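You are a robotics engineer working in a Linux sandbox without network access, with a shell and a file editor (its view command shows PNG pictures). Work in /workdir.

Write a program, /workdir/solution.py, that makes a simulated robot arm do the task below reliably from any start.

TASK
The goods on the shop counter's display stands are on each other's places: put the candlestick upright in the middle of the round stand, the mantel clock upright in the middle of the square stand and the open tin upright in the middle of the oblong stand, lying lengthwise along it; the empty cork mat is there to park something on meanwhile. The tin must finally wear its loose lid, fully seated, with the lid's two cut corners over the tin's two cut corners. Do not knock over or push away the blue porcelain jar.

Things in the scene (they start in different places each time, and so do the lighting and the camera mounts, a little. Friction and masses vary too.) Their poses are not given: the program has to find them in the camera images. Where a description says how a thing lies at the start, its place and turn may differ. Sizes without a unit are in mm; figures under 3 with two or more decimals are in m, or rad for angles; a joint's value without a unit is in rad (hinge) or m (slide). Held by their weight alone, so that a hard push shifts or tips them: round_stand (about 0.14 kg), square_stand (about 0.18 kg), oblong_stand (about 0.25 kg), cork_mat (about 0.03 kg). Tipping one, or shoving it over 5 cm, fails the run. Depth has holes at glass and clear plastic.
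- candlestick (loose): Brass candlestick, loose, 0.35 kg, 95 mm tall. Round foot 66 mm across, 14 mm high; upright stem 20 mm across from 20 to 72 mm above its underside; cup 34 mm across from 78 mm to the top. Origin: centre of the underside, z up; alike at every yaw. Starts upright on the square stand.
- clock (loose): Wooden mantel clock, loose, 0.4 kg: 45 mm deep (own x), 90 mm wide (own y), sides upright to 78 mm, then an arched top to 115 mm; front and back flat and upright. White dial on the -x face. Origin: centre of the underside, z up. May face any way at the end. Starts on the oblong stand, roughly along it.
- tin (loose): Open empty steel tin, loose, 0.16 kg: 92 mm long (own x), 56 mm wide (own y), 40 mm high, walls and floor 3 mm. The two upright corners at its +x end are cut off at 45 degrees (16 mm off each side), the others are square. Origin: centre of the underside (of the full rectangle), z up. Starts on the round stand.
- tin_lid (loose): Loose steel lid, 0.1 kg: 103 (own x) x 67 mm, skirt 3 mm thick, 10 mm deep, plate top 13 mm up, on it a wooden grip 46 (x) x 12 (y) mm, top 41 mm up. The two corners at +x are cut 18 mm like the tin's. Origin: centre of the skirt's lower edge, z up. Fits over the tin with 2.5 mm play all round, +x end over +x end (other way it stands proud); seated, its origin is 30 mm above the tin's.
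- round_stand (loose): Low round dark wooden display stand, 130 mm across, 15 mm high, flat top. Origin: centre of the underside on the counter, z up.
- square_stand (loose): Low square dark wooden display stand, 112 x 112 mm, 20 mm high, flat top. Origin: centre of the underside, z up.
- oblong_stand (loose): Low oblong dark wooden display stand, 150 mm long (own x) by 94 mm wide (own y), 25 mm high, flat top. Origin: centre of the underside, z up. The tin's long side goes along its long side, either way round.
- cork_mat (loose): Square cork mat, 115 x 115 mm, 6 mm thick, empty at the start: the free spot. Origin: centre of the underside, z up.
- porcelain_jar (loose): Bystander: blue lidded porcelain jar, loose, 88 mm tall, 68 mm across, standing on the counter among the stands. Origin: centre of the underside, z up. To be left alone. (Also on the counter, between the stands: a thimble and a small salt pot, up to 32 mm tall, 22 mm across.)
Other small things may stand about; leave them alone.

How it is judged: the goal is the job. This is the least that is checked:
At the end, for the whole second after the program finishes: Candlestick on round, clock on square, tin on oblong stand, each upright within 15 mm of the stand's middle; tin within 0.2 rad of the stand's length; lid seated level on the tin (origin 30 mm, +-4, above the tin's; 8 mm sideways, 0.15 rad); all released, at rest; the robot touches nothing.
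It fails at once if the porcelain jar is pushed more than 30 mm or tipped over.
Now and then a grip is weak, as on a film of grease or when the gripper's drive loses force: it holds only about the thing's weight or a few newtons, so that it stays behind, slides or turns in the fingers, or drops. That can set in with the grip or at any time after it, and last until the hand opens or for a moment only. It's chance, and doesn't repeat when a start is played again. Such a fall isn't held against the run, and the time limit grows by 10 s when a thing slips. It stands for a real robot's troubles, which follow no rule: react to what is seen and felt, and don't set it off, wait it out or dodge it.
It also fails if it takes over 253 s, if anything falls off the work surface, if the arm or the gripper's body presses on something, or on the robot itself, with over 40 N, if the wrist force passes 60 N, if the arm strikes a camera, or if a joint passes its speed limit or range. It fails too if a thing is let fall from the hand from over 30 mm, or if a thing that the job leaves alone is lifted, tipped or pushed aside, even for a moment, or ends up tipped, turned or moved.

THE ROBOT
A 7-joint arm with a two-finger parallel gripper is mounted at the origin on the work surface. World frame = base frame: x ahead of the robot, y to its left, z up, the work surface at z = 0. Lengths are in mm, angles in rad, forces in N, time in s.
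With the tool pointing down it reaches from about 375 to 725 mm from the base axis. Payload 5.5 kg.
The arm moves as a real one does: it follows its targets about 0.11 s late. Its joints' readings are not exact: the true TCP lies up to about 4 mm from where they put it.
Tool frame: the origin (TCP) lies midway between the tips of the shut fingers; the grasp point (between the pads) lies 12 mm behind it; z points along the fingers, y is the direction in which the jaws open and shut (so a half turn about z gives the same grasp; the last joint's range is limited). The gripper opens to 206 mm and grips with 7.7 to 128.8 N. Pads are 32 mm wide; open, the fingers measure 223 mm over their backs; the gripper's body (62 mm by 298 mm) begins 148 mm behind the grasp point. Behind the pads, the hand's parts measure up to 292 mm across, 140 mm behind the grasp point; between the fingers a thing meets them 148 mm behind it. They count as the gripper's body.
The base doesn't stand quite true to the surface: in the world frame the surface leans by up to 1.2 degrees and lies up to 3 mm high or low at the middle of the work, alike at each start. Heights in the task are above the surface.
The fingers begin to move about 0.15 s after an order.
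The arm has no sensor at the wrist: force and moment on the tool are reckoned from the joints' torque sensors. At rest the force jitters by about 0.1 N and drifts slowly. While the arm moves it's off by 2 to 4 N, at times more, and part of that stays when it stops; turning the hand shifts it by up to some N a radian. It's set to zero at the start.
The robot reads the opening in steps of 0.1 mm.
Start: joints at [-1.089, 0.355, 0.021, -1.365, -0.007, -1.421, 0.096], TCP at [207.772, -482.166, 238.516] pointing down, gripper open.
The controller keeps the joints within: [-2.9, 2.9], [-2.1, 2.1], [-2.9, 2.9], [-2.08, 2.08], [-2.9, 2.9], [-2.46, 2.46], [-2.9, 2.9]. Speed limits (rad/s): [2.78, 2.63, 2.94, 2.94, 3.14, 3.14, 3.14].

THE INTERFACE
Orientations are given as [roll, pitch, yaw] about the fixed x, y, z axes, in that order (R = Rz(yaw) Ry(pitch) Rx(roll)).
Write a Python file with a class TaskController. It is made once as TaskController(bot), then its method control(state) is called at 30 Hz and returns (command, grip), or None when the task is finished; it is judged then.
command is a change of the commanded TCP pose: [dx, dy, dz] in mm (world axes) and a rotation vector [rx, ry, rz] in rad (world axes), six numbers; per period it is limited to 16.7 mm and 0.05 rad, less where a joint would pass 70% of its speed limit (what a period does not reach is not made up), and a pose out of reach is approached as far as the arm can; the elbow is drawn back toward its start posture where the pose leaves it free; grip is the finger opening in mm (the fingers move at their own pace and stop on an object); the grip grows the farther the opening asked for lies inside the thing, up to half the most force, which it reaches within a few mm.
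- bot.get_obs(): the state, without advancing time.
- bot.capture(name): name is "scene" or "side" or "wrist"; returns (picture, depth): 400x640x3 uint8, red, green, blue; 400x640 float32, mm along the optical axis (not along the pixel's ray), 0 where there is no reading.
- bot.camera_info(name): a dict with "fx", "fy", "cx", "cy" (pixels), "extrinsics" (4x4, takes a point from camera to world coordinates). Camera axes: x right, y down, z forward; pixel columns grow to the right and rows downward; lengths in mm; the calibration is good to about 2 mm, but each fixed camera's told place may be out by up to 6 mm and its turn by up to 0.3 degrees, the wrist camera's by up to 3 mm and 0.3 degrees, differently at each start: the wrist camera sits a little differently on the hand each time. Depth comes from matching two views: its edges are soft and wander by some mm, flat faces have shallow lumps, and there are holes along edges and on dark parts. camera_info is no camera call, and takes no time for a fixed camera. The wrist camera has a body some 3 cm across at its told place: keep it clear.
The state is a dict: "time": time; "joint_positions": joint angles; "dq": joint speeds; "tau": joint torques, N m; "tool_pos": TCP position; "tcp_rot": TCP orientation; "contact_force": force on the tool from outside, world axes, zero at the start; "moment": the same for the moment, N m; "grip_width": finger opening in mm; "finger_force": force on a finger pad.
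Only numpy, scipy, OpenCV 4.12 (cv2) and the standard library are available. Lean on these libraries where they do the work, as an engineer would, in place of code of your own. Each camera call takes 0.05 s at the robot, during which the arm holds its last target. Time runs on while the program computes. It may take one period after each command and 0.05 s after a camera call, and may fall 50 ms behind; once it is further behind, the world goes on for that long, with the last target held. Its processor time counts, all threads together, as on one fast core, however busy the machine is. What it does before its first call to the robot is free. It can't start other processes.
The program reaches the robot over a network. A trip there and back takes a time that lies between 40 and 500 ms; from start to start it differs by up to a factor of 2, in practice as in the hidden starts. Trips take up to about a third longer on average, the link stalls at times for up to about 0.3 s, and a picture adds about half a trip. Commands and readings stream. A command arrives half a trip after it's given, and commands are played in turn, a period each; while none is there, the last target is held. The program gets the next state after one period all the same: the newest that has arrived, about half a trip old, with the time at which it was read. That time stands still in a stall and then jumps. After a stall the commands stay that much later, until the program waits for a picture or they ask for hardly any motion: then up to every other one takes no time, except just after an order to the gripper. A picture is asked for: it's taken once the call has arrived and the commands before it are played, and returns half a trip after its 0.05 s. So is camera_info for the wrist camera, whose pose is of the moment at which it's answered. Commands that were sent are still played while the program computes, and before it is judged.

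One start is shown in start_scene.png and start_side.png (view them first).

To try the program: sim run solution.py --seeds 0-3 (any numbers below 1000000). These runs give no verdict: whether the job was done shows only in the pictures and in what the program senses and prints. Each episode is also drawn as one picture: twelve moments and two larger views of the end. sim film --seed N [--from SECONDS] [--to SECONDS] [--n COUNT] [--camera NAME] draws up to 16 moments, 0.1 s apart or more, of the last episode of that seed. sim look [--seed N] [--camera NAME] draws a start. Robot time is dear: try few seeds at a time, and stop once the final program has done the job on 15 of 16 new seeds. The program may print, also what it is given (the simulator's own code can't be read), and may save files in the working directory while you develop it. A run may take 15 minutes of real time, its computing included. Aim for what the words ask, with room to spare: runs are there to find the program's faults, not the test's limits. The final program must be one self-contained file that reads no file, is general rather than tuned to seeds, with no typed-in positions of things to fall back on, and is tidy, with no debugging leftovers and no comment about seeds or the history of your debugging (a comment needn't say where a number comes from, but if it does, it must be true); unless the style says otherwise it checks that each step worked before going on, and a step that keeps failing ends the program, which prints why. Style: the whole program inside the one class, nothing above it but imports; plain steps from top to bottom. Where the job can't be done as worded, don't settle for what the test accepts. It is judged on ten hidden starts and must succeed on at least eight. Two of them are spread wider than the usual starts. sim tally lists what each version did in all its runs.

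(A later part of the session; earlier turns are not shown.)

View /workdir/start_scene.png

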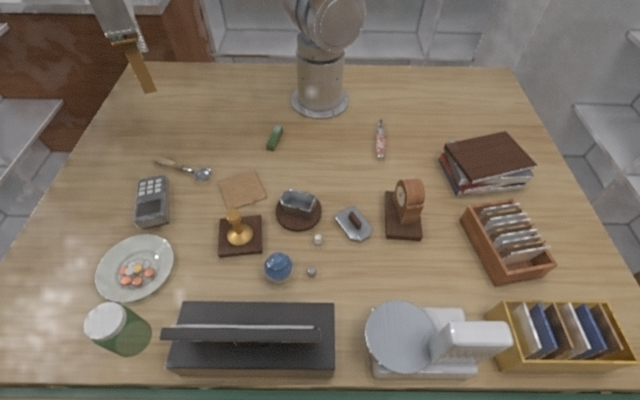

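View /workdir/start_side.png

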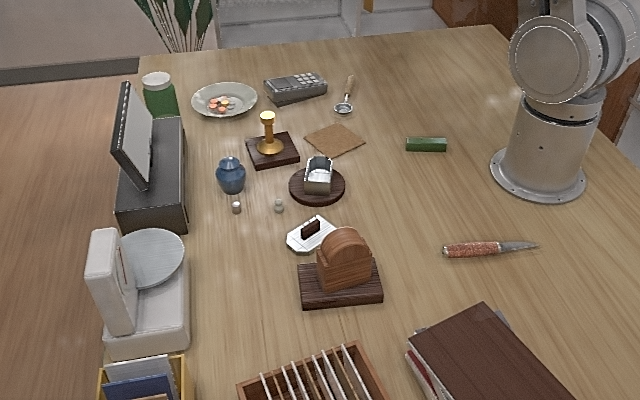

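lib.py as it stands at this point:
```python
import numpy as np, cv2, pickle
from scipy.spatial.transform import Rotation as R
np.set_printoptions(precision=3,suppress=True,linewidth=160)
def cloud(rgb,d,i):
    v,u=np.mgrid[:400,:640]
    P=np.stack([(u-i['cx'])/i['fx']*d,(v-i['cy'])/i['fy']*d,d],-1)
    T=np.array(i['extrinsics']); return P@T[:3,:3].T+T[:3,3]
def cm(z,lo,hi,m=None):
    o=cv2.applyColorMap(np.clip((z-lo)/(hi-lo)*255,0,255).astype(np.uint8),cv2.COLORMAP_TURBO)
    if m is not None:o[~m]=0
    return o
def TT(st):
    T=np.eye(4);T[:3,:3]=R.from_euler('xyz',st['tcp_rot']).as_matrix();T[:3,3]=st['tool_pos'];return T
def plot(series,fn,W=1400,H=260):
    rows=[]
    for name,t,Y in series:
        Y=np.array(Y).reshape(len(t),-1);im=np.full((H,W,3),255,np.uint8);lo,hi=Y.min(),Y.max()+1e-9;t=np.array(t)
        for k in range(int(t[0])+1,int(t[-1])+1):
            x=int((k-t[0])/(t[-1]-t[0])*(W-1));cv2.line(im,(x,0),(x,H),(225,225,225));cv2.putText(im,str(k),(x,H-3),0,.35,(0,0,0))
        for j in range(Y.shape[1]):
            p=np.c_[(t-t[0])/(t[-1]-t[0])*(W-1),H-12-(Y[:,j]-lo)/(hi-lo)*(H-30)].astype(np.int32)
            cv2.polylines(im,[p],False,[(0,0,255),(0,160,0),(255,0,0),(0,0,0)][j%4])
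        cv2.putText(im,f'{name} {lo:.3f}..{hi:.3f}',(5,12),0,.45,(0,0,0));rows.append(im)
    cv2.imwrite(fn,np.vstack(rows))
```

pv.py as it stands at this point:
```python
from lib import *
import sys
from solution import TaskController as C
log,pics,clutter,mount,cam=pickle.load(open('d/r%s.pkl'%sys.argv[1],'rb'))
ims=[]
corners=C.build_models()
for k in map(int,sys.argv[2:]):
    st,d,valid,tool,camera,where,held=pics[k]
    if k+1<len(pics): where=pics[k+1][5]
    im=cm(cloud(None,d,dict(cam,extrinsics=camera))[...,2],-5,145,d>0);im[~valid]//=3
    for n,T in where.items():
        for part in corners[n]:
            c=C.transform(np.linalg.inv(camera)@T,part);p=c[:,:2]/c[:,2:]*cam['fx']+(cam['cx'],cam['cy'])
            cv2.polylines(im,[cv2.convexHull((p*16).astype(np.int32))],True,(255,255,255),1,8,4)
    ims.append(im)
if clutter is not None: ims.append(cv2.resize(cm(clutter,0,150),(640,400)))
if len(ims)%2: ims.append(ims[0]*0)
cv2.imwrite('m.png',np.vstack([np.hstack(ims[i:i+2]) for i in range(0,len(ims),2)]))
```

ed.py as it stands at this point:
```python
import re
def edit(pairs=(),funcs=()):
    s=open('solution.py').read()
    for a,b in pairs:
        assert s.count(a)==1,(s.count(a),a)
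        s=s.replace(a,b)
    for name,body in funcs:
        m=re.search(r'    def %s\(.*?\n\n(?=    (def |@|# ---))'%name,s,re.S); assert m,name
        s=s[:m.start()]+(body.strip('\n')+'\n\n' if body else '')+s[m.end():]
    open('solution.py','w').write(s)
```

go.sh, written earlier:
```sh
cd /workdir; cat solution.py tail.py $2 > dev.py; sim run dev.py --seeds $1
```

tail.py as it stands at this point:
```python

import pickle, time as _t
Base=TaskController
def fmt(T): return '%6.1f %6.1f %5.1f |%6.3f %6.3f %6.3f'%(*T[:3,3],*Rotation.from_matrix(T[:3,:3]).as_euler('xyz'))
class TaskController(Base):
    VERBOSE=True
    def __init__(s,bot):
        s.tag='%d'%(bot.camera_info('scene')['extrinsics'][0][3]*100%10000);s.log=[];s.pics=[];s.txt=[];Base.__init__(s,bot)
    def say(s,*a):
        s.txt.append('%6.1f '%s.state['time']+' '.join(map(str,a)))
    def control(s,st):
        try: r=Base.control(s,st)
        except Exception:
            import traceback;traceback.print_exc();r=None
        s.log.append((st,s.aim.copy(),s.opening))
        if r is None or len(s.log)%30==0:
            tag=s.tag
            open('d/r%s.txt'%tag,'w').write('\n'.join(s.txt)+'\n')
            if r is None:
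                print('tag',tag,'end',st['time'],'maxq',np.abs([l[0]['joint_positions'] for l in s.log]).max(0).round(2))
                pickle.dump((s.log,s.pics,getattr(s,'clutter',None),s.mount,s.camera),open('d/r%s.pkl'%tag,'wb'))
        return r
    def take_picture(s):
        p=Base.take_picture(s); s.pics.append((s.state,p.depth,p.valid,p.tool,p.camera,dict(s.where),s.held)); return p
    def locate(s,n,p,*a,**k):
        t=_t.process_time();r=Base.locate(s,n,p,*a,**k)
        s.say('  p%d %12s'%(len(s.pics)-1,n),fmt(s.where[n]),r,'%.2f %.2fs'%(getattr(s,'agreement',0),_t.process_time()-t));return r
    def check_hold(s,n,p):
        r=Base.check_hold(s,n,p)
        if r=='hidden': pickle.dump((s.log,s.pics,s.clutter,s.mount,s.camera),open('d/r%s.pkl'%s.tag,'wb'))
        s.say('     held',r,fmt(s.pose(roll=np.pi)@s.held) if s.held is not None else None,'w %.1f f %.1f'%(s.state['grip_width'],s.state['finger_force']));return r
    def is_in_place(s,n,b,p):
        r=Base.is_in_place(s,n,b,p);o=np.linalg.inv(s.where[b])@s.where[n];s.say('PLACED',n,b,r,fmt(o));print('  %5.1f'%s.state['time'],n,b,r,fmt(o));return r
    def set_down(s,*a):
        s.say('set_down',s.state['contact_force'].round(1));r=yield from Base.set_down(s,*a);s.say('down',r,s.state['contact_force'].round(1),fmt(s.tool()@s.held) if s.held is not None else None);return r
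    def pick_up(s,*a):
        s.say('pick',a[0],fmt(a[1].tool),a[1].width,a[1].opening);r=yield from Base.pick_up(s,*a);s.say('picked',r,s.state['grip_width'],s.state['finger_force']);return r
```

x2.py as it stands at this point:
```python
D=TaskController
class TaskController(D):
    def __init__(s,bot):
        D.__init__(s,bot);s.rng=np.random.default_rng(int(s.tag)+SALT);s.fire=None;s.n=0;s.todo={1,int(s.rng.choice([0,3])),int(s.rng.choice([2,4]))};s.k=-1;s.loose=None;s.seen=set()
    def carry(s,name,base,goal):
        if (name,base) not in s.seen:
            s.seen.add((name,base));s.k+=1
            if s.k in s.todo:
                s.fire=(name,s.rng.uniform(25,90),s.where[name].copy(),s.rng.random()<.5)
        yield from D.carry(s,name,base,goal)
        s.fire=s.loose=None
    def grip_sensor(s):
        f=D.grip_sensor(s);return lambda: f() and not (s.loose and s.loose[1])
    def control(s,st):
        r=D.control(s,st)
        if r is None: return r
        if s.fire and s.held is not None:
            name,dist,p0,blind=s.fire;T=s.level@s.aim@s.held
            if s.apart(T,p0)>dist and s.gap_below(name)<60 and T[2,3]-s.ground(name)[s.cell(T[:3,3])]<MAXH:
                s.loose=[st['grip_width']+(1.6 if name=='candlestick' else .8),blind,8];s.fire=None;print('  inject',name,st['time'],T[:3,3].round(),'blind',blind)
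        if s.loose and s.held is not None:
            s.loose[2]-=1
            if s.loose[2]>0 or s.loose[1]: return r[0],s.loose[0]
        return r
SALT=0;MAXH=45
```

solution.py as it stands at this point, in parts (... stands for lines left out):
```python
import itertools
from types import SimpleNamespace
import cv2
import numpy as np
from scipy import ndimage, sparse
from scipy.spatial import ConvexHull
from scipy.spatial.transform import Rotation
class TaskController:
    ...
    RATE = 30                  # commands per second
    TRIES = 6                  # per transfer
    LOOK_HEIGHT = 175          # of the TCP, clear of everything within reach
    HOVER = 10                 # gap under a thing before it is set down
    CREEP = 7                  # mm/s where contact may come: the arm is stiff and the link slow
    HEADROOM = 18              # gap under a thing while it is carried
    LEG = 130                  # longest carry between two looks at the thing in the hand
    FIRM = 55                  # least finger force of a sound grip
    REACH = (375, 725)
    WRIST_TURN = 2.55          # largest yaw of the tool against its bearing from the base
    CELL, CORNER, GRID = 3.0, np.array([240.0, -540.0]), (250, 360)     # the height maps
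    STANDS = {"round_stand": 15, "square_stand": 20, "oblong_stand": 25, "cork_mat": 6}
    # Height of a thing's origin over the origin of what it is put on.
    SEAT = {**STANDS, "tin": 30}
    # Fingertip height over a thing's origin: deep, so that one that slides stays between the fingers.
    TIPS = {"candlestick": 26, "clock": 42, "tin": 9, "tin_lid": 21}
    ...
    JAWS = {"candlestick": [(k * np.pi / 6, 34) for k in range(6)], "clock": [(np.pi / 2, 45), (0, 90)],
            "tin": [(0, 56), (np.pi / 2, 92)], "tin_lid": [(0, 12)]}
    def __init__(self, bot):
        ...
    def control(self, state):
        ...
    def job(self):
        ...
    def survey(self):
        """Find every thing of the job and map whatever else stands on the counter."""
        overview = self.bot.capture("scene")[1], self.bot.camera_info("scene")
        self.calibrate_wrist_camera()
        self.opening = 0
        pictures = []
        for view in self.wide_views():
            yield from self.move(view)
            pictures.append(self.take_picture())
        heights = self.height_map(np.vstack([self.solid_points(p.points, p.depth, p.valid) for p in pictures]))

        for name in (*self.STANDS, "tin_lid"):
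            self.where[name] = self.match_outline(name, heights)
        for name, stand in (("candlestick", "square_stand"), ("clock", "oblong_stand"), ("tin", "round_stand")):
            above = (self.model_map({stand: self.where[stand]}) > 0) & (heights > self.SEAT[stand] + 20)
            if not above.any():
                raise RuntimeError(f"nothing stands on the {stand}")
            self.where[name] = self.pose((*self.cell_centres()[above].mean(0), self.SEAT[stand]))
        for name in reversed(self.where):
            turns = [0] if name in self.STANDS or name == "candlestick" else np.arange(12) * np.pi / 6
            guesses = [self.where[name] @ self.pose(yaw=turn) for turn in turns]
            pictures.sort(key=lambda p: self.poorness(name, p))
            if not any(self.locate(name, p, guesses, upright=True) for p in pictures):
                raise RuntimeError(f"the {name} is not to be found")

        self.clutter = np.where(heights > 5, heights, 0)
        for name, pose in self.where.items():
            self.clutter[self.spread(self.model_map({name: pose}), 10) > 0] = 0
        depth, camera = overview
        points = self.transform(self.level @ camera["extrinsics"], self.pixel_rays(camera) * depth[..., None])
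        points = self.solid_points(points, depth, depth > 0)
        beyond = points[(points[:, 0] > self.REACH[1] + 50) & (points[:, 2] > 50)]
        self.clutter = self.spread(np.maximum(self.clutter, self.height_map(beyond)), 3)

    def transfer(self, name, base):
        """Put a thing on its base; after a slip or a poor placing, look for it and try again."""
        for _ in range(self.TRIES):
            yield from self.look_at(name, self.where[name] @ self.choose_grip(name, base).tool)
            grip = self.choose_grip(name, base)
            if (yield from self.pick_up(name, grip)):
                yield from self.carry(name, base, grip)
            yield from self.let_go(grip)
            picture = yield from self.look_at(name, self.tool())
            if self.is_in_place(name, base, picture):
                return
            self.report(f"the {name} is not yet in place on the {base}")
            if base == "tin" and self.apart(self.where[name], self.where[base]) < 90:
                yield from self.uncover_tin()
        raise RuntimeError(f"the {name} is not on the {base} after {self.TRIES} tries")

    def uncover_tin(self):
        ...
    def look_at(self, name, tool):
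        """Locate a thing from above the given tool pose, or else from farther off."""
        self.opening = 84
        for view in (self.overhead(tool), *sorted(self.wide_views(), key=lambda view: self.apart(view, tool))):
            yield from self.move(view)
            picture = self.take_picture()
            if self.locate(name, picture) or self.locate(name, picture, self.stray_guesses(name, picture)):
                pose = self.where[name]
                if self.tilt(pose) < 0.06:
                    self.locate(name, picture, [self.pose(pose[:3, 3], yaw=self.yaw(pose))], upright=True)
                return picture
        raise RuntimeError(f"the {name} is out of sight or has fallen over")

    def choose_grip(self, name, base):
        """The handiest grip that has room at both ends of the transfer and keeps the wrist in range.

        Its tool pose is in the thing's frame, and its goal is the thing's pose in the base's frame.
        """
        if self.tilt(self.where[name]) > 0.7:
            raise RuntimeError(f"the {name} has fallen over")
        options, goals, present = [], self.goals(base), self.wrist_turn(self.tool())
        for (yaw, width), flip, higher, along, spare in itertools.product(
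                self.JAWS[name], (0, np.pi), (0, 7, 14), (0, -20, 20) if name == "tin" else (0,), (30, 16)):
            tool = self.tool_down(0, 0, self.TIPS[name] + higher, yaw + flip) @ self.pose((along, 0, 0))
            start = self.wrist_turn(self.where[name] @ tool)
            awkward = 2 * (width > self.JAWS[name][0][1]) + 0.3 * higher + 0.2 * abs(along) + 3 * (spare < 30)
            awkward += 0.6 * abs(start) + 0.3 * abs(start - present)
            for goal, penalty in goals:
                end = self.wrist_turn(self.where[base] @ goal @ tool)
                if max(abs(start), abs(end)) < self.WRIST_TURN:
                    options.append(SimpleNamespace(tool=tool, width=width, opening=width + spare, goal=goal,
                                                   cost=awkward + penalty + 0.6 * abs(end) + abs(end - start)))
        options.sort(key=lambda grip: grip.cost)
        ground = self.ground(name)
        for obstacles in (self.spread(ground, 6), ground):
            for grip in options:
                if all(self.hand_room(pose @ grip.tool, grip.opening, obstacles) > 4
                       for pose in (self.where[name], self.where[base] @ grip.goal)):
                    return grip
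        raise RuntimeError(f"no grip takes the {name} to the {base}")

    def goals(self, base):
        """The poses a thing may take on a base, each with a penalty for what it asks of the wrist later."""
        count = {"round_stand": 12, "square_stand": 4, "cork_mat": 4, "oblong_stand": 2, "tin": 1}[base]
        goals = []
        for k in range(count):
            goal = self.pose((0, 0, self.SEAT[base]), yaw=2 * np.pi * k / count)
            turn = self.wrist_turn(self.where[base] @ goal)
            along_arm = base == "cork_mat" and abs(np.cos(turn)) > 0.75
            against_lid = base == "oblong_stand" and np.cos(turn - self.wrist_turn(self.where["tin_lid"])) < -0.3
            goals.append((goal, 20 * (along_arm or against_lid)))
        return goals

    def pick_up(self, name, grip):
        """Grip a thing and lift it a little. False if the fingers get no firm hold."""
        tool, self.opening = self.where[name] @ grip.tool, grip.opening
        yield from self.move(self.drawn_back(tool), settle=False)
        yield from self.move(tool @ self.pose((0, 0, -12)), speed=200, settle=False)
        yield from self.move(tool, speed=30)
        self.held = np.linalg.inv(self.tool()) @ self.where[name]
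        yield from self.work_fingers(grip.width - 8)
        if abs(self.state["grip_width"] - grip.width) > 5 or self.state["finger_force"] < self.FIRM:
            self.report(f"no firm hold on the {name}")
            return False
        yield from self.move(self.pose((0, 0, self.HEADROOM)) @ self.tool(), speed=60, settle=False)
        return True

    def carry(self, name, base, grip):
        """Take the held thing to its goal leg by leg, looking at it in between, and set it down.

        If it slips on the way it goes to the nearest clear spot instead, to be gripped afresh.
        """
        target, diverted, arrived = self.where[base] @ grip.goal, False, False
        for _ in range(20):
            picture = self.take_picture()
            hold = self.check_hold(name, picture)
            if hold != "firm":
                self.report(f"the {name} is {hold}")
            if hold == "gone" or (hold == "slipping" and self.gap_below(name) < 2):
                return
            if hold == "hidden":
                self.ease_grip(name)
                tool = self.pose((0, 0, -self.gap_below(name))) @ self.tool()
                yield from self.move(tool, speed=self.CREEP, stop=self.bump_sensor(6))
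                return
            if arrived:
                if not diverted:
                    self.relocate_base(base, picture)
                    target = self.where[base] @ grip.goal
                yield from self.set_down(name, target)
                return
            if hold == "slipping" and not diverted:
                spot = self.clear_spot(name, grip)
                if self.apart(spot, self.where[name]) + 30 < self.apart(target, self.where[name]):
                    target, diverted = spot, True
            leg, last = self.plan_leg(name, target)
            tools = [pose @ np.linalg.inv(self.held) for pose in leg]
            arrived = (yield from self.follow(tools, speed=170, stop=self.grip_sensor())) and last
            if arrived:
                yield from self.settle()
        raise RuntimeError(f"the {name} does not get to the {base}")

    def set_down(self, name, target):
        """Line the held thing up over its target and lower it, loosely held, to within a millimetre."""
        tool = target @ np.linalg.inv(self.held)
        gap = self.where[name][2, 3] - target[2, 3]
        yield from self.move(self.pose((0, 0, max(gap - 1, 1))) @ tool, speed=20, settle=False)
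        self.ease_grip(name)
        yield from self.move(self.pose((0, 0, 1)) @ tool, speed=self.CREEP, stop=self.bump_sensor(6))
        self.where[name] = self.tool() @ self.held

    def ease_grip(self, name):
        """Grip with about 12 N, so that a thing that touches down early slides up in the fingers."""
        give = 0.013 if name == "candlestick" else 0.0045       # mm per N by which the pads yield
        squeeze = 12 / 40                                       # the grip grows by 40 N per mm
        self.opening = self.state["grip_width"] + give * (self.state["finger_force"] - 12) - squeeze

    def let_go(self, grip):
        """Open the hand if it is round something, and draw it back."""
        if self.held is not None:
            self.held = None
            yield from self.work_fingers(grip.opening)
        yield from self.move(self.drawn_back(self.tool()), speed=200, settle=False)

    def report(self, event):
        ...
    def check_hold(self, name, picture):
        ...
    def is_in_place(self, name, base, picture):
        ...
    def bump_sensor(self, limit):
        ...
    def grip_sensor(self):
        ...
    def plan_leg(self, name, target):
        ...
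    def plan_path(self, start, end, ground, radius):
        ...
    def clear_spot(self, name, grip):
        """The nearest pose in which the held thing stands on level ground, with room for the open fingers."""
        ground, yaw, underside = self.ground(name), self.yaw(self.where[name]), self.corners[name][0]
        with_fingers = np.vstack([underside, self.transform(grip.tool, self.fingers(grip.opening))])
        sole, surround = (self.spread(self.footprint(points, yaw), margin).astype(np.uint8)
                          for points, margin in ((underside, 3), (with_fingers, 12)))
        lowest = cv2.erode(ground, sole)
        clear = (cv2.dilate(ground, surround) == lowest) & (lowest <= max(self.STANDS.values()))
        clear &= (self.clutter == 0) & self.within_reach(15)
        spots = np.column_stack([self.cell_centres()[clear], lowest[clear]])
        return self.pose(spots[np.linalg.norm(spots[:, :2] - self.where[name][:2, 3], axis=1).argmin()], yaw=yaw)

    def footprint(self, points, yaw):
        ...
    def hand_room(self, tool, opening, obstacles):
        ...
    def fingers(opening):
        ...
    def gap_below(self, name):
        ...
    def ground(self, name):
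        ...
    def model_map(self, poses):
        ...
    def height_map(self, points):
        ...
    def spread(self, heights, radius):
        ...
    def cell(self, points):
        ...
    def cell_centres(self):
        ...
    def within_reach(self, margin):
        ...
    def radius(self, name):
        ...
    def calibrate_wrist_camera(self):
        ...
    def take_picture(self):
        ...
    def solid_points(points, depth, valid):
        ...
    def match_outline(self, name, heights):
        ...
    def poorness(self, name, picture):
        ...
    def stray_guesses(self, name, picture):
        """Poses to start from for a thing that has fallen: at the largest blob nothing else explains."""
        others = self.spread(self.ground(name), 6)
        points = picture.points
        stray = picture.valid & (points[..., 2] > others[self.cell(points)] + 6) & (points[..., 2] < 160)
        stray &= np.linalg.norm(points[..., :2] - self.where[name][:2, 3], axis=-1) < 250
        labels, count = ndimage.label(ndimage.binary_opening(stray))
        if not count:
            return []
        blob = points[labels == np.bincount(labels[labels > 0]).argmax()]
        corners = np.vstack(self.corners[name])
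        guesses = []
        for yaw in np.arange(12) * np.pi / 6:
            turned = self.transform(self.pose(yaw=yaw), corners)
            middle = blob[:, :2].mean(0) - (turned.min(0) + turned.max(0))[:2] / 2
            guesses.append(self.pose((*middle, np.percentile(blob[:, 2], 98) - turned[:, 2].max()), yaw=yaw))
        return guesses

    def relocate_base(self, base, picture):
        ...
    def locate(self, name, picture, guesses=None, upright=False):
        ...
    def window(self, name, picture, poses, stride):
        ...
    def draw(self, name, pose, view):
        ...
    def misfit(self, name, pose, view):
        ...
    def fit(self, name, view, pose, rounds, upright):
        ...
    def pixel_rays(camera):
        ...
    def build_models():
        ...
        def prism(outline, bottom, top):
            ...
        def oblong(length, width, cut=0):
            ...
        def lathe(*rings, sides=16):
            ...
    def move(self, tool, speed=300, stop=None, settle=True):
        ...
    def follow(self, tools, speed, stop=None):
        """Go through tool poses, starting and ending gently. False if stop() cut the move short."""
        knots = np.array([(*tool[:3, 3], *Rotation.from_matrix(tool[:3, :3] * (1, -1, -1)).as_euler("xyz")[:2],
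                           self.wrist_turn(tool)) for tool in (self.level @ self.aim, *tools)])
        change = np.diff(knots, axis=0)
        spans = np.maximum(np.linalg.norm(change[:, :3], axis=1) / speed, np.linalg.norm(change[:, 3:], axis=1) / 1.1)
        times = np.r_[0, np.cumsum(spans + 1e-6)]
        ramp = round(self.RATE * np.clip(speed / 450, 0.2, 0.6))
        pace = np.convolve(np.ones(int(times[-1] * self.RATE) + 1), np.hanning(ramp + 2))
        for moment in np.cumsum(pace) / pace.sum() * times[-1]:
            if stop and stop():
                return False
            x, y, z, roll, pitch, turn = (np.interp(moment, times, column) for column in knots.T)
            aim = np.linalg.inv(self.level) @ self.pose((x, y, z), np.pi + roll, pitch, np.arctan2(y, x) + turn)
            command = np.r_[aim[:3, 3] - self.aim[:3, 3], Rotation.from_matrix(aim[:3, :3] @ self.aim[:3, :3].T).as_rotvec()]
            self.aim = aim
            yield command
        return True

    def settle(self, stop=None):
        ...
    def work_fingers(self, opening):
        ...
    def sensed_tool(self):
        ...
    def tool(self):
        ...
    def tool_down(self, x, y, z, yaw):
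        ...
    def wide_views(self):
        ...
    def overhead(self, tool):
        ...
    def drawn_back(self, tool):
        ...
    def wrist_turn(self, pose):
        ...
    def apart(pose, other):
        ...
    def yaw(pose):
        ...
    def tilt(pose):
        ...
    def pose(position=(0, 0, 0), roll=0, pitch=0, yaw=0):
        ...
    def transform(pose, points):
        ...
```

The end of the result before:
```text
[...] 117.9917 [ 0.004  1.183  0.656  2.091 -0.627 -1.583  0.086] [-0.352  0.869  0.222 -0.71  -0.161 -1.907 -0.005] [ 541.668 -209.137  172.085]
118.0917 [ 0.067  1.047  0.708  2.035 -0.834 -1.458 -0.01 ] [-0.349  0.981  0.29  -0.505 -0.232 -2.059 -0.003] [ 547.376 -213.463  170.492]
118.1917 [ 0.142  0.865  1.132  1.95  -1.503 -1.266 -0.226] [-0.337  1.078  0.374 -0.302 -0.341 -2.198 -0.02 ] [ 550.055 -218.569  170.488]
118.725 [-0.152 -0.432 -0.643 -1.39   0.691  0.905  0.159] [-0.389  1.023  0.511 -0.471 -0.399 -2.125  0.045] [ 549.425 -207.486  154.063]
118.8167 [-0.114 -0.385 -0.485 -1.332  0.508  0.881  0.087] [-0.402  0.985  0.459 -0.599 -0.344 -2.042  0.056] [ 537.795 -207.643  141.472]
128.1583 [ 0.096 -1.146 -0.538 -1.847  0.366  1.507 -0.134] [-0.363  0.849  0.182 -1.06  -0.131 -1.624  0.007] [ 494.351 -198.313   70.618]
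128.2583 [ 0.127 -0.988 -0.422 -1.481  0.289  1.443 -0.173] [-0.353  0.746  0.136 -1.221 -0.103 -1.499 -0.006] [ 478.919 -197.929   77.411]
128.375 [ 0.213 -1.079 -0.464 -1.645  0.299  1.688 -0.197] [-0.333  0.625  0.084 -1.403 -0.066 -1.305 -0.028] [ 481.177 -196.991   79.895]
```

```bash
cd /workdir; python3 -c "
from lib import *
log=pickle.load(open('d/r6134.pkl','rb'))[0][::10]
A=[];b=[]
for st,_,_ in log:
    q=st['joint_positions'];r=R.from_euler('ZY',q[:2]);r2=r*R.from_euler('ZY',[q[2],-q[3]])
    A.append(np.c_[[0,0,1],r.apply([0,0,1]),r2.apply([0,0,1]),TT(st)[:3,2]]);b.append(st['tool_pos'])
A=np.vstack(A);b=np.hstack(b);x=np.linalg.lstsq(A,b,rcond=None)[0];print(x,(A@x-b).std())
"; python3 pv.py 3736 12 13 14
```

View /workdir/m.png

```text
[237.036 518.786 333.897 438.766] 22.444906344882583
```

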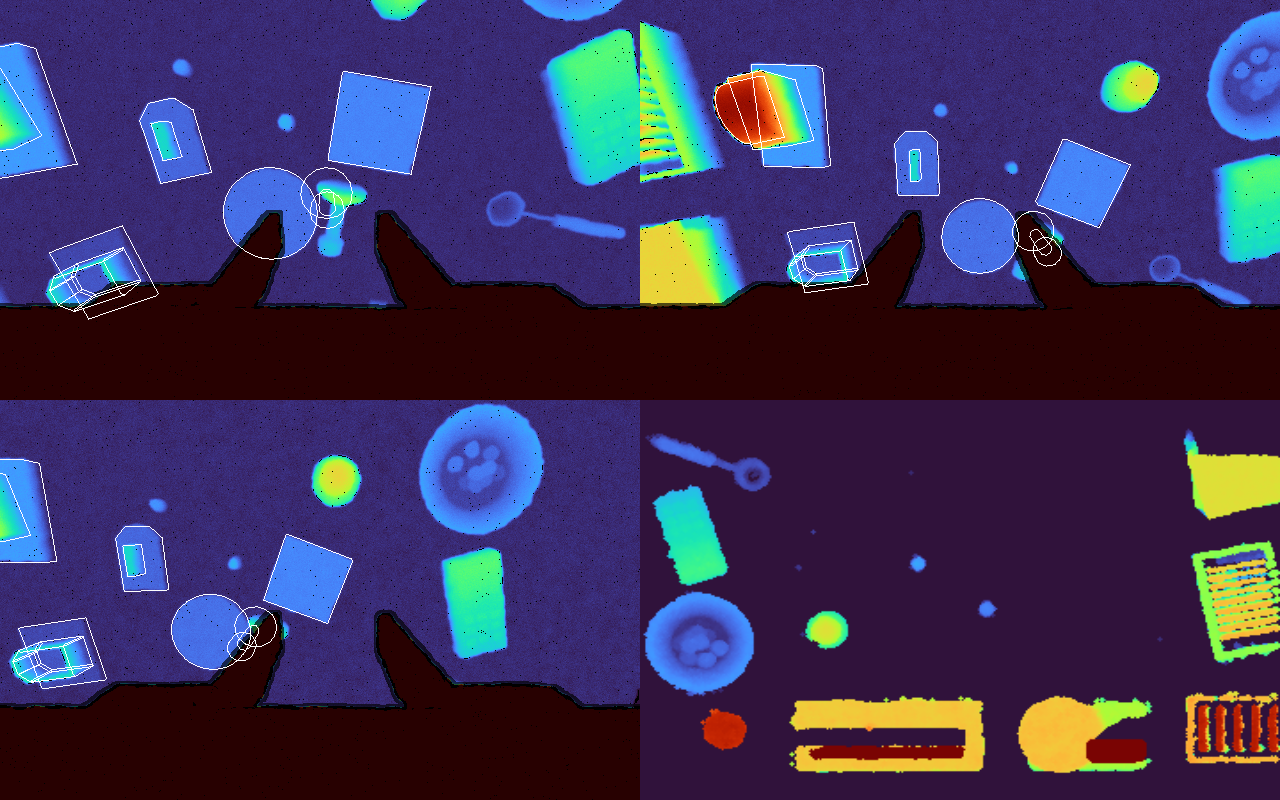

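```bash
cd /workdir; python3 -c "
from lib import *
log=pickle.load(open('d/r6134.pkl','rb'))[0][::10]
A=[];b=[]
for st,_,_ in log:
    q=st['joint_positions'];r=R.from_euler('ZYZ',q[:3]);r2=r*R.from_euler('Y',-q[3]);r3=r2*R.from_euler('Z',q[4])
    A.append(np.c_[[0,0,1],R.from_euler('Z',q[0]).as_matrix()[:,:2],r.as_matrix(),r2.as_matrix()[:,[0,2]],r3.as_matrix()[:,1],TT(st)[:3,2]]);b.append(st['tool_pos'])
A=np.vstack(A);b=np.hstack(b);x=np.linalg.lstsq(A,b,rcond=None)[0];print(x,(A@x-b).std())
for st,_,_ in log:
    W=st['tool_pos']-TT(st)[:3,2]*x[-1]
    if st['joint_positions'][3]>-.9:print(st['joint_positions'][3],np.hypot(*W[:2]),W[2],np.linalg.norm(W-[0,0,x[0]]))
"
```

```text
[332.98  -0.    99.8   -0.   -82.68 458.28  -0.   365.45 -63.8  469.24] 3.684038261357741e-13
-0.8520716382283864 705.1540314131875 623.621211677421 762.7021187485919
-0.1717589953794642 786.9260451464756 595.0829561065759 829.4278510694464
-0.32494774796715403 787.7433716415746 590.6084897831049 828.8015795793107
-0.7170582648814215 763.9015350327463 549.6737857427639 794.041404465106
-0.8522098218049738 754.7322042571219 468.4406684432047 766.792209687797
-0.8356617336426695 759.07885063174 461.0934611807555 769.8141076988112
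-0.8355538664747693 758.5973722666237 464.18569046481343 769.8603161744185
-0.8329986005717023 758.8260821751776 465.0792452043222 770.2384264452674
-0.8320031762507998 758.9157562477122 465.42257079430055 770.3857213368125
-0.8316387322886705 758.9481420298508 465.548436220422 770.4392724754439
-0.8313453144876652 758.8502931727859 465.81631119660983 770.3890270640842
-0.8311464675038556 758.7877091358744 465.818114968524 770.3276915209914
-0.8061550515861704 759.1505848963621 484.3327526398337 774.0912519077735
-0.8064638015910436 759.1470873420462 484.23914731622165 774.0695252151086
-0.8172623162950179 757.5594102100969 484.1978958080407 772.5044414179649
-0.893459618388769 692.8257551795407 639.1497965721861 757.4612012328789
```

```bash
cd /workdir; python3 - <<'E'
from ed import edit
edit(pairs=[
('''    WRIST_TURN =''','''    SHOULDER, ARM, HAND = 333, 810, 469        # shoulder height, most shoulder to wrist, wrist to TCP
    WRIST_TURN ='''),
('''        self.clutter = np.where(heights > 5, heights, 0)
''','''        self.clutter = np.where(ndimage.uniform_filter(1.0 * (heights > 5), 3) > 0.3, heights.clip(0), 0)
'''),
('''        self.opening = 84
        for view in (self.overhead(tool), *sorted(self.wide_views(), key=lambda view: self.apart(view, tool))):
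''','''        wide = [(view, 0) for view in sorted(self.wide_views(), key=lambda view: self.apart(view, tool))]
        for view, self.opening in ((self.overhead(tool), 84), *wide):
'''),
('''        yield from self.move(self.drawn_back(tool), settle=False)
        yield from self.move(tool @ self.pose((0, 0, -12)), speed=200, settle=False)
''','''        yield from self.move(self.way_out(tool)[1], settle=False)
        yield from self.follow([self.way_out(tool)[0], tool @ self.pose((0, 0, -12))], speed=200)
'''),
('''        yield from self.move(self.drawn_back(self.tool()), speed=200, settle=False)''','''        yield from self.follow(self.way_out(self.tool()), speed=200)'''),
('''        yield from self.move(self.pose((0, 0, self.HEADROOM)) @ self.tool(), speed=60, settle=False)
        return True
''','''        if self.tilt(self.where[name]) > self.FALLEN:
            yield from self.swing_upright(grip)
        else:
            yield from self.move(self.pose((0, 0, self.HEADROOM)) @ self.tool(), speed=60, settle=False)
        return True

    def swing_upright(self, grip):
        """Lift the fallen candlestick by its cup, held so loosely that it swings foot down."""
        self.ease_grip("candlestick", 5)
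        yield from self.move(self.pose((0, 0, 105)) @ self.tool(), speed=50)
        self.opening = grip.width - 8
        for _ in range(self.RATE // 2):
            yield np.zeros(6)
        self.held = np.linalg.inv(grip.carried)
'''),
('''    FIRM =''','''    FALLEN = 0.8               # tilt beyond which a thing lies rather than leans
    FIRM ='''),
('''self.transform(grip.tool, self.fingers''','''self.transform(grip.carried, self.fingers'''),
('''        spans = np.maximum(np.linalg.norm(change[:, :3], axis=1) / speed, np.linalg.norm(change[:, 3:], axis=1) / 1.1)
''','''        spans = np.maximum(np.linalg.norm(change[:, :3], axis=1) / speed,
                           np.linalg.norm(change[:, 3:] / (0.35, 0.35, 1.1), axis=1))       # rad/s: tilting, turning
'''),
('''        for yaw in np.arange(12) * np.pi / 6:
            turned = self.transform(self.pose(yaw=yaw), corners)
''','''        for yaw, pitch in itertools.product(np.arange(12) * np.pi / 6, (0, 1.74) if name == "candlestick" else (0,)):
            turned = self.transform(self.pose(pitch=pitch, yaw=yaw), corners)
'''),
('''turned[:, 2].max()), yaw=yaw))''','''turned[:, 2].max()), 0, pitch, yaw))'''),
('''                self.ease_grip(name)
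''','''                self.ease_grip(name, 12)
'''),
('''        self.ease_grip(name)
''','''        self.ease_grip(name, 12)
'''),
('''within a millimetre."""''','''within a millimetre.

        Should it touch down early, it slides up in the fingers before the force gets large.
        """'''),
('is out of sight or has fallen over','is out of sight or lies in a way that cannot be mended'),
],funcs=[
('ease_grip','''
    def ease_grip(self, name, force):
        give = 0.013 if name == "candlestick" else 0.0045       # mm per N by which the pads yield
        squeeze = force / 40                                    # the grip grows by 40 N per mm
        self.opening = self.state["grip_width"] + give * (self.state["finger_force"] - force) - squeeze
'''),
('drawn_back','''
    def way_out(self, tool):
        """Tool poses that lead from a grip back along the fingers, and then up to the looking height."""
        back = tool @ self.pose((0, 0, -85))
        return [back, self.overhead(back)]

    def can_reach(self, tool):
        wrist = self.transform(self.way_out(tool)[0], np.array([0, 0, -self.HAND]))
        return np.linalg.norm(wrist - (0, 0, self.SHOULDER)) < self.ARM
'''),
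('choose_grip','''
    def choose_grip(self, name, base):
        """The handiest grip that is within reach and has room at both ends of the transfer.

        Its tool poses (on gripping, and when carried) are in the thing's frame, its goal in the base's.
        """
        options, goals, present = [], self.goals(base), self.wrist_turn(self.tool())
        for tool, carried, width, awkward in self.grips(name):
            start = self.wrist_turn(self.where[name] @ tool)
            for (goal, penalty), spare in itertools.product(goals, (30, 16)):
                end = self.wrist_turn(self.where[base] @ goal @ carried)
                turning = abs(end - start) + 0.6 * (abs(start) + abs(end)) + 0.3 * abs(start - present)
                if max(abs(start), abs(end)) < self.WRIST_TURN:
                    options.append(SimpleNamespace(tool=tool, carried=carried, goal=goal, width=width, opening=width + spare,
                                                   cost=turning + awkward + penalty + 3 * (spare < 30)))
        options.sort(key=lambda grip: grip.cost)
        ground = self.ground(name)
        for obstacles in (self.spread(ground, 6), ground):
            for grip in options:
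                if all(self.hand_room(tool, grip.opening, obstacles) > 4 and self.can_reach(tool)
                       for tool in (self.where[name] @ grip.tool, self.where[base] @ grip.goal @ grip.carried)):
                    return grip
        raise RuntimeError(f"no grip takes the {name} from where it lies to the {base}")

    def grips(self, name):
        """Ways to grip a thing: tool pose on gripping and when carried, width, and how awkward it is."""
        pose = self.where[name]
        if self.tilt(pose) < self.FALLEN:
            leans = (0, -0.3, 0.3) if self.tilt(pose) > 0.15 else (0,)
            shifts = (0, -20, 20) if name == "tin" else (0,)
            for (yaw, width), flip, higher, shift, lean in itertools.product(self.JAWS[name], (0, np.pi), (0, 7, 14), shifts, leans):
                tool = self.tool_down(0, 0, self.TIPS[name] + higher, yaw + flip) @ self.pose((shift, 0, 0), pitch=lean)
                yield tool, tool, width, 2 * (width > self.JAWS[name][0][1]) + 0.3 * higher + 0.2 * abs(shift) + 20 * abs(lean)
        elif name == "candlestick":
            x, y, z = self.transform(pose, np.array([0, 0, 86]))        # the middle of the cup
            for flip, depth in itertools.product((0, np.pi), (16, 12, 8, 5)):
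                tool = self.tool_down(x, y, z - depth, np.arctan2(pose[1, 2], pose[0, 2]) + flip)
                yield np.linalg.inv(pose) @ tool, self.tool_down(0, 0, 86 - depth, 0), 34, -depth
'''),
])
s=open('tail.py').read()
s=s.replace("s.pics.append((s.state,p.depth,","s.pics.append((s.state,p.depth.astype(np.float16),")
open('tail.py','w').write(s)
s=open('pv.py').read().replace("    if k+1","    d=d.astype(np.float32)\n    if k+1");open('pv.py','w').write(s)
s=open('x2.py').read()
open('x3.py','w').write(s.replace("s.todo={1,","s.todo={1} or {1,").replace("    def grip_sensor","""    def transfer(s,n,b):
        if n!='clock' and b!='oblong_stand' and b!='tin': yield from D.transfer(s,n,b)
    def grip_sensor"""))
E
rm d/r*; sh go.sh 11-12 x3.py; tail -n +25 d/r*.txt
```

```text
seed 11: ran (57.23 s, 2.5 s of it while the program computed)
  peaks (forces smoothed over 0.04 s; joint_speed as a share of its limit): {'wrist_N': 6.33, 'joint_speed': 0.25}
  printed:
       39.2 tin cork_mat True    0.8   -0.4   6.1 | 0.000  0.000  1.555
      inject candlestick 50.3417 [ 477. -146.   38.] blind True
    52 s: the candlestick is gone.
       55.2 candlestick round_stand False   -4.8  -88.5  34.7 | 2.703  1.358 -0.890
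    55 s: the candlestick is not yet in place on the round_stand.
    Giving up: no grip takes the candlestick from where it lies to the round_stand
    tag 3736 end 54.1083 maxq [1.09 0.62 0.42 2.01 0.22 1.53 1.13]
seed 12: ran (55.52 s, 2.53 s of it while the program computed)
  peaks (forces smoothed over 0.04 s; joint_speed as a share of its limit): {'wrist_N': 6.13, 'joint_speed': 0.34}
  printed:
       38.6 tin cork_mat True   -1.1   -1.9   5.9 | 0.000  0.000  1.547
      inject candlestick 48.3667 [598.  -9.  39.] blind False
    49 s: the candlestick is slipping.
       53.6 candlestick round_stand False   45.6  210.7  35.2 |-2.633  1.509  1.191
    54 s: the candlestick is not yet in place on the round_stand.
    Giving up: no grip takes the candlestick from where it lies to the round_stand
    tag 4922 end 52.975 maxq [1.09 0.8  0.34 1.99 0.12 1.54 1.31]
seed 11 drawn, picture: /workdir/pics/film_29_11.png
seed 12 drawn, picture: /workdir/pics/film_29_12.png
2 run
==> d/r3736.txt <==
  39.2   p8          tin  375.2  237.7   6.1 | 0.000  0.000  1.739 True 0.26 0.16s
  39.2   p8     cork_mat  374.3  237.9   0.0 | 0.000  0.000  0.184 True 0.16 0.04s
  39.2 PLACED tin cork_mat True    0.8   -0.4   6.1 | 0.000  0.000  1.555
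  43.7   p9  candlestick  518.6 -192.5  20.6 |-0.004 -0.011 -0.000 True 0.13 0.13s
  43.7   p9  candlestick  518.1 -192.2  20.8 | 0.000  0.000 -0.000 True 0.14 0.03s
  43.7 pick candlestick    0.0    0.0  26.0 | 3.142  0.000 -0.524 34 64
  48.8 picked True 31.779000000000003 64.39977564266883
  49.8   p10  candlestick  519.7 -193.5  38.9 |-0.008 -0.014  0.028 True 0.09 0.27s
  49.8      held firm    0.2   -0.1 -26.5 |-0.007 -0.008  0.495 w 31.8 f 64.4
  51.8      held gone None w 33.4 f 0.0
  55.2   p12  candlestick  466.4 -117.4  39.4 | 0.002  0.002  0.263 False 0.70 0.13s
  55.2   p12  candlestick  420.6 -114.8  34.7 | 2.703  1.358 -0.890 True 0.14 1.68s
  55.2 PLACED candlestick round_stand False   -4.8  -88.5  34.7 | 2.703  1.358 -0.890

==> d/r4922.txt <==
  32.2   p9     cork_mat  568.1  199.2   0.0 | 0.000  0.000  0.173 True 0.13 0.05s
  32.2 set_down [-0.3  0.8 -1.3]
  34.5 down None [ 0.5  0.1 -1.4]  568.2  198.8   7.6 | 0.000 -0.001  1.744
  38.6   p10          tin  566.1  198.9   5.9 | 0.051  0.004  1.739 True 0.26 0.23s
  38.6   p10          tin  567.5  199.2   5.9 | 0.000  0.000  1.731 True 0.21 0.16s
  38.6   p10     cork_mat  568.2  201.3   0.0 | 0.000  0.000  0.184 True 0.18 0.05s
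  38.6 PLACED tin cork_mat True   -1.1   -1.9   5.9 | 0.000  0.000  1.547
  42.2   p11  candlestick  668.7   30.5  20.5 |-0.002 -0.007 -0.000 True 0.14 0.09s
  42.2   p11  candlestick  668.2   30.6  20.8 | 0.000  0.000 -0.000 True 0.14 0.02s
  42.2 pick candlestick    0.0    0.0  26.0 | 3.142  0.000  0.000 34 64
  46.8 picked True 31.779000000000003 64.4003919212264
  47.6   p12  candlestick  669.5   29.2  37.9 |-0.004 -0.013 -0.022 True 0.09 0.31s
  47.6      held firm    0.5   -0.6 -27.3 |-0.005 -0.010 -0.022 w 31.8 f 64.4
  49.3   p13  candlestick  588.6  -10.5  21.2 |-0.014 -0.010 -0.085 True 0.11 0.27s
  49.3      held slipping   -2.7   -1.8 -49.4 |-0.017 -0.024 -0.022 w 30.9 f 63.4
  53.6   p14  candlestick  588.6  -10.5  21.2 |-0.014 -0.010 -0.085 False 0.71 0.12s
  53.6   p14  candlestick  559.8  -28.4  35.2 |-2.633  1.509  1.191 True 0.15 1.68s
  53.6 PLACED candlestick round_stand False   45.6  210.7  35.2 |-2.633  1.509  1.191
```

```bash
cd /workdir; python3 pv.py 3736 12; cp m.png m2.png; python3 pv.py 4922 13 14; python3 -c "
import cv2,numpy as np
cv2.imwrite('m.png',np.vstack([cv2.imread('m2.png'),cv2.imread('m.png')[:400]]))"
```

View /workdir/m.png

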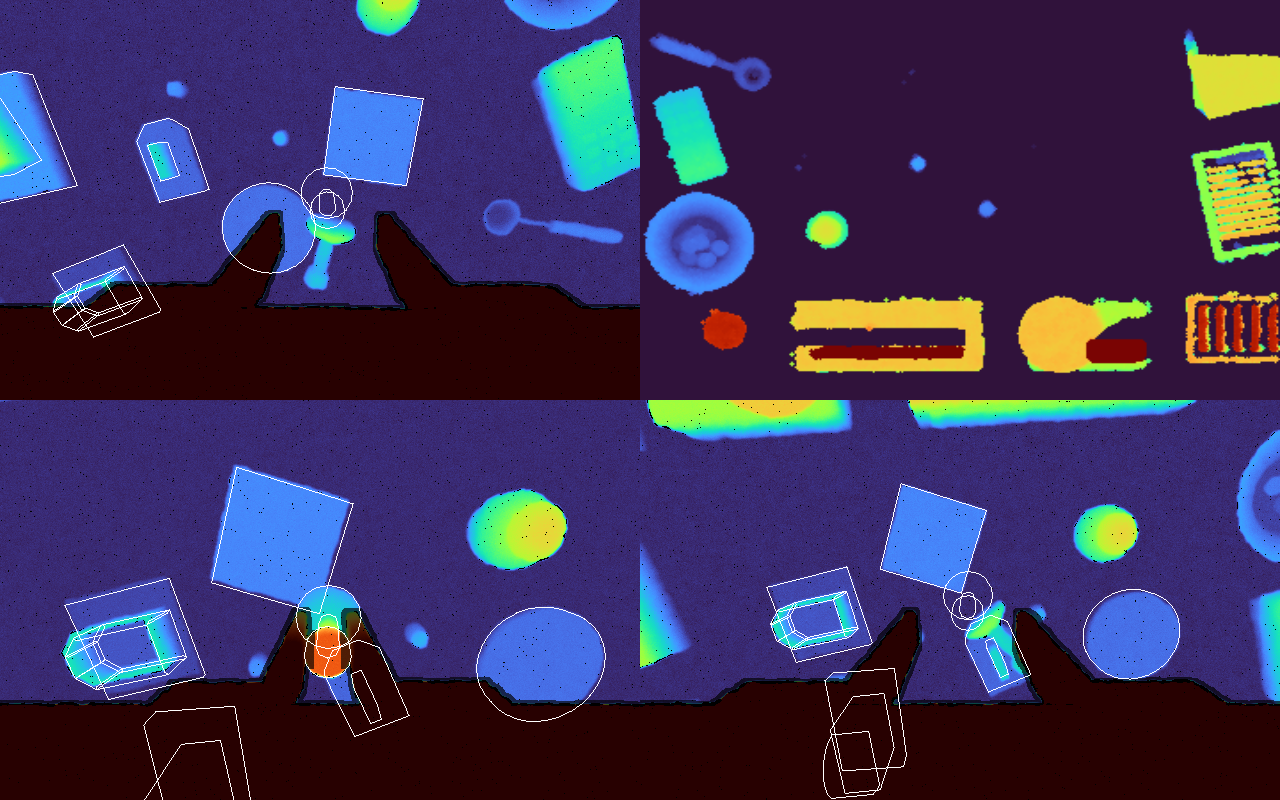

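```bash
cd /workdir; python3 - <<'E'
from ed import edit
edit(pairs=[
('''    SHOULDER, ARM, HAND = 333, 810, 469        # shoulder height, most shoulder to wrist, wrist to TCP
''','''    SHOULDER, HAND = 333, 469  # height of the shoulder; distance from the wrist to the TCP
    ARM = (398, 815)           # least and greatest distance from the shoulder to the wrist
'''),
('''        pose = self.where[name]
        if self.tilt(pose) < self.FALLEN:
            leans = (0, -0.3, 0.3) if self.tilt(pose) > 0.15 else (0,)
''','''        pose, leans = self.where[name], (0, -0.15, 0.15, -0.3, 0.3)
        if self.tilt(pose) < self.FALLEN:
'''),
('''            for flip, depth in itertools.product((0, np.pi), (16, 12, 8, 5)):
                tool = self.tool_down(x, y, z - depth, np.arctan2(pose[1, 2], pose[0, 2]) + flip)
                yield np.linalg.inv(pose) @ tool, self.tool_down(0, 0, 86 - depth, 0), 34, -depth
''','''            for flip, depth, lean in itertools.product((0, np.pi), (16, 12, 9, 6), leans):
                offset = self.pose(pitch=lean) @ self.pose((0, 0, depth))
                tool = self.tool_down(x, y, z, np.arctan2(pose[1, 2], pose[0, 2]) + flip) @ offset
                yield np.linalg.inv(pose) @ tool, self.tool_down(0, 0, 86, 0) @ offset, 34, 40 * abs(lean) - depth
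'''),
],funcs=[
('can_reach','''
    def can_reach(self, tool):
        """Whether the arm gets to a grip and to the pose drawn back from it."""
        wrists = self.transform(tool, np.array([(0, 0, -self.HAND), (0, 0, -self.HAND - 85)]))
        spans = np.linalg.norm(wrists - (0, 0, self.SHOULDER), axis=1)
        return self.ARM[0] < spans.min() and spans.max() < self.ARM[1]
'''),
('carry','''
    def carry(self, name, base, grip):
        """Take the held thing to its goal leg by leg, looking at it in between, and set it down.

        If it slips on the way it goes to the nearest clear spot instead, to be gripped afresh.
        """
        target = self.where[base] @ grip.goal
        arrived = diverted = grounded = False
        for _ in range(20):
            picture = self.take_picture()
            hold = self.check_hold(name, picture)
            if hold != "firm":
                self.report(f"the {name} is {hold}")
            if hold == "gone":
                return
            if hold == "hidden":
                yield from self.lower(name, self.pose((0, 0, -self.gap_below(name))) @ self.tool())
                return
            if hold == "slipping":
                spot = self.clear_spot(name, grip)
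                way = self.apart(spot, self.where[name])
                if self.gap_below(name) < 2:
                    # It has slid onto something. If that may be an edge, try once to lift it off.
                    if way < 6 or arrived or grounded:
                        return
                    target, diverted, grounded = spot, True, True
                elif not diverted and way + 30 < self.apart(target, self.where[name]):
                    target, diverted = spot, True
            if arrived:
                if not diverted:
                    self.relocate_base(base, picture)
                    target = self.where[base] @ grip.goal
                yield from self.set_down(name, target)
                return
            leg, last = self.plan_leg(name, target)
            tools = [pose @ np.linalg.inv(self.held) for pose in leg]
            arrived = (yield from self.follow(tools, speed=170, stop=self.grip_sensor())) and last
            if arrived:
                arrived = yield from self.settle()
        raise RuntimeError(f"the {name} does not get to the {base}")
'''),
('set_down','''
    def set_down(self, name, target):
        """Line the held thing up over its target and lower it to within a millimetre."""
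        tool = target @ np.linalg.inv(self.held)
        gap = self.where[name][2, 3] - target[2, 3]
        yield from self.move(self.pose((0, 0, max(gap - 1, 1))) @ tool, speed=20, settle=False)
        yield from self.lower(name, self.pose((0, 0, 1)) @ tool)

    def lower(self, name, tool):
        """Creep down with a light grip: a thing that touches early slides up before the force gets large."""
        self.ease_grip(name, 12)
        yield from self.move(tool, speed=self.CREEP, stop=self.bump_sensor(6))
        self.where[name] = self.tool() @ self.held
'''),
])
E
rm d/r*; sh go.sh 11-12 x3.py; tail -n +33 d/r*.txt
```

```text
seed 11: ran (71.52 s, 2.46 s of it while the program computed)
  peaks (forces smoothed over 0.04 s; joint_speed as a share of its limit): {'wrist_N': 4.77, 'joint_speed': 0.25}
  printed:
    24 s: the tin is slipping.
       29.2 tin cork_mat False    7.9 -270.9  14.8 | 0.000  0.000 -0.472
    29 s: the tin is not yet in place on the cork_mat.
       53.3 tin cork_mat True    0.2   -1.3   5.7 | 0.000  0.000  1.581
      inject candlestick 63.9833 [ 475. -144.   38.] blind True
    65 s: the candlestick is gone.
       69.5 candlestick round_stand False   -0.5  -87.7  35.9 | 3.115  1.364 -0.515
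    69 s: the candlestick is not yet in place on the round_stand.
    Giving up: no grip takes the candlestick from where it lies to the round_stand
    tag 3736 end 68.5167 maxq [1.09 0.62 0.42 2.01 0.22 1.53 1.14]
seed 12: ran (93.76 s, 3.08 s of it while the program computed)
  peaks (forces smoothed over 0.04 s; joint_speed as a share of its limit): {'wrist_N': 6.53, 'joint_speed': 0.34}
  printed:
    21 s: the tin is slipping.
    23 s: the tin is slipping.
       30.1 tin cork_mat False -121.3 -423.9  14.8 | 0.000  0.000  0.381
    30 s: the tin is not yet in place on the cork_mat.
       54.9 tin cork_mat True   -0.6   -0.6   5.8 | 0.000  0.000  1.550
    64 s: the candlestick is slipping.
       67.7 candlestick round_stand False  154.5  269.8  20.8 | 0.000  0.000 -0.001
    68 s: the candlestick is not yet in place on the round_stand.
       92.2 candlestick round_stand True   -1.1    0.2  15.7 | 0.000  0.000 -0.524
    Done: the goods are on their stands and the lid is on the tin.
    tag 4922 end 91.5583 maxq [1.09 0.8  0.34 1.99 0.12 1.54 1.32]
seed 11 drawn, picture: /workdir/pics/film_31_11.png
seed 12 drawn, picture: /workdir/pics/film_31_12.png
2 run
==> d/r3736.txt <==
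  53.3   p11          tin  373.6  236.7   5.8 | 0.040  0.008  1.770 True 0.28 0.13s
  53.3   p11          tin  374.6  237.1   5.7 | 0.000  0.000  1.762 True 0.29 0.08s
  53.3   p11     cork_mat  374.1  238.4   0.0 | 0.000  0.000  0.181 True 0.15 0.02s
  53.3 PLACED tin cork_mat True    0.2   -1.3   5.7 | 0.000  0.000  1.581
  57.5   p12  candlestick  518.6 -192.8  20.4 |-0.012 -0.008 -0.000 True 0.15 0.11s
  57.5   p12  candlestick  518.2 -192.0  20.8 | 0.000  0.000 -0.000 True 0.15 0.04s
  57.5 pick candlestick    0.0    0.0  26.0 | 3.142  0.000 -0.524 34 64
  62.5 picked True 31.779000000000003 64.39949890365824
  63.4   p13  candlestick  519.7 -193.2  38.9 |-0.002 -0.014  0.027 True 0.09 0.14s
  63.4      held firm   -0.1    0.1 -26.4 |-0.001 -0.009  0.496 w 31.8 f 64.4
  65.5      held gone None w 33.4 f 0.0
  69.5   p15  candlestick  466.0 -107.7  39.4 | 0.003  0.002  0.286 False 0.68 0.17s
  69.5   p15  candlestick  424.9 -114.1  35.9 | 3.115  1.364 -0.515 True 0.13 1.41s
  69.5 PLACED candlestick round_stand False   -0.5  -87.7  35.9 | 3.115  1.364 -0.515

==> d/r4922.txt <==
  43.3      held firm    0.3    0.5  -9.1 | 0.009 -0.001 -0.008 w 55.7 f 64.4
  45.3   p12          tin  535.6  100.4  41.5 |-0.002 -0.001  1.510 True 0.08 0.60s
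  45.3      held firm    0.4    0.5  -9.1 | 0.004 -0.000  0.001 w 55.7 f 64.4
  48.5   p13          tin  569.2  198.9  16.2 | 0.001 -0.002  1.735 True 0.08 0.49s
  48.5      held firm    0.3    0.3  -9.1 | 0.004 -0.000 -0.008 w 55.7 f 64.4
  48.5   p13     cork_mat  568.2  199.3   0.0 | 0.000  0.000  0.174 True 0.14 0.02s
  48.5 set_down [-0.2  0.7 -1.5]
  50.9 down None [-0.3  1.3 -0.4]  568.1  198.9   7.3 | 0.000 -0.001  1.744
  54.9   p14          tin  566.8  199.2   5.9 |-0.008 -0.006  1.735 True 0.28 0.18s
  54.9   p14          tin  566.6  199.1   5.8 | 0.000  0.000  1.739 True 0.28 0.13s
  54.9   p14     cork_mat  567.1  199.8   0.0 | 0.000  0.000  0.189 True 0.18 0.05s
  54.9 PLACED tin cork_mat True   -0.6   -0.6   5.8 | 0.000  0.000  1.550
  58.7   p15  candlestick  669.2   30.2  20.6 |-0.002 -0.005  0.000 True 0.14 0.06s
  58.7   p15  candlestick  668.8   30.4  20.8 | 0.000  0.000  0.000 True 0.15 0.04s
  58.7 pick candlestick    0.0    0.0  26.0 | 3.142  0.000  0.000 34 64
  63.2 picked True 32.421 10.57653124909848
  63.9   p16  candlestick  669.7   29.3  19.9 |-0.006 -0.022 -0.001 True 0.08 0.26s
  63.9      held slipping   -0.8   -0.4 -45.9 |-0.007 -0.016 -0.001 w 32.4 f 10.6
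  67.7   p17  candlestick  669.4   30.6  20.5 |-0.002 -0.009 -0.001 True 0.12 0.06s
  67.7   p17  candlestick  668.7   30.7  20.8 | 0.000  0.000 -0.001 True 0.13 0.04s
  67.7 PLACED candlestick round_stand False  154.5  269.8  20.8 | 0.000  0.000 -0.001
  69.8   p18  candlestick  667.8   30.4  20.6 | 0.003 -0.002 -0.001 True 0.15 0.12s
  69.8   p18  candlestick  667.7   30.3  20.7 | 0.000  0.000 -0.001 True 0.16 0.05s
  69.8 pick candlestick    0.0    0.0  26.0 | 3.142  0.000  0.000 34 64
  74.4 picked True 31.779000000000003 64.40032668847323
  75.1   p19  candlestick  668.8   30.5  38.1 |-0.011 -0.010 -0.004 True 0.09 0.26s
  75.1      held firm    0.4   -0.6 -26.8 |-0.009 -0.006 -0.004 w 31.8 f 64.4
  77.0   p20  candlestick  591.9   -8.9  43.1 | 0.013  0.005 -0.072 True 0.10 0.26s
  77.0      held firm    0.3   -0.2 -26.8 | 0.001 -0.003 -0.004 w 31.8 f 64.4
  78.6   p21  candlestick  500.7   -6.0  59.7 |-0.007  0.001 -0.074 True 0.10 0.25s
  78.6      held firm    0.2   -0.4 -26.8 |-0.003 -0.003 -0.004 w 31.8 f 64.4
  80.4   p22  candlestick  419.7  -46.9  32.0 | 0.001 -0.008 -0.181 True 0.10 0.22s
  80.4      held firm    0.4   -0.4 -26.8 |-0.003 -0.005 -0.004 w 31.8 f 64.4
  82.1   p23  candlestick  417.2 -147.5  27.7 |-0.004 -0.011 -0.417 True 0.09 0.36s
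  82.1      held firm    0.8   -0.6 -26.8 |-0.006 -0.009 -0.004 w 31.8 f 64.4
  83.6   p24  candlestick  457.2 -188.6  33.9 | 0.006  0.004 -0.480 True 0.10 0.26s
  83.6      held firm    0.3   -0.4 -26.8 |-0.003 -0.003 -0.009 w 31.8 f 64.4
  86.2   p25  candlestick  514.9 -239.5  24.4 | 0.001 -0.006 -0.524 True 0.09 0.21s
  86.2      held firm    0.7   -0.3 -26.9 |-0.000 -0.011 -0.009 w 31.8 f 64.4
  86.2   p25  round_stand  514.1 -240.7   0.0 | 0.000  0.000  0.000 True 0.06 0.03s
  86.2 set_down [-1.4  0.1 -2.9]
  88.4 down None [-1.4  0.3 -1.7]  514.1 -241.0  16.4 |-0.000 -0.001 -0.524
  92.2   p26  candlestick  513.9 -239.9  15.7 |-0.003 -0.004 -0.524 True 0.14 0.03s
  92.2   p26  candlestick  513.7 -239.6  15.7 | 0.000  0.000 -0.524 True 0.15 0.02s
  92.2   p26  round_stand  514.8 -239.8   0.0 | 0.000  0.000  0.000 True 0.08 0.02s
  92.2 PLACED candlestick round_stand True   -1.1    0.2  15.7 | 0.000  0.000 -0.524
```

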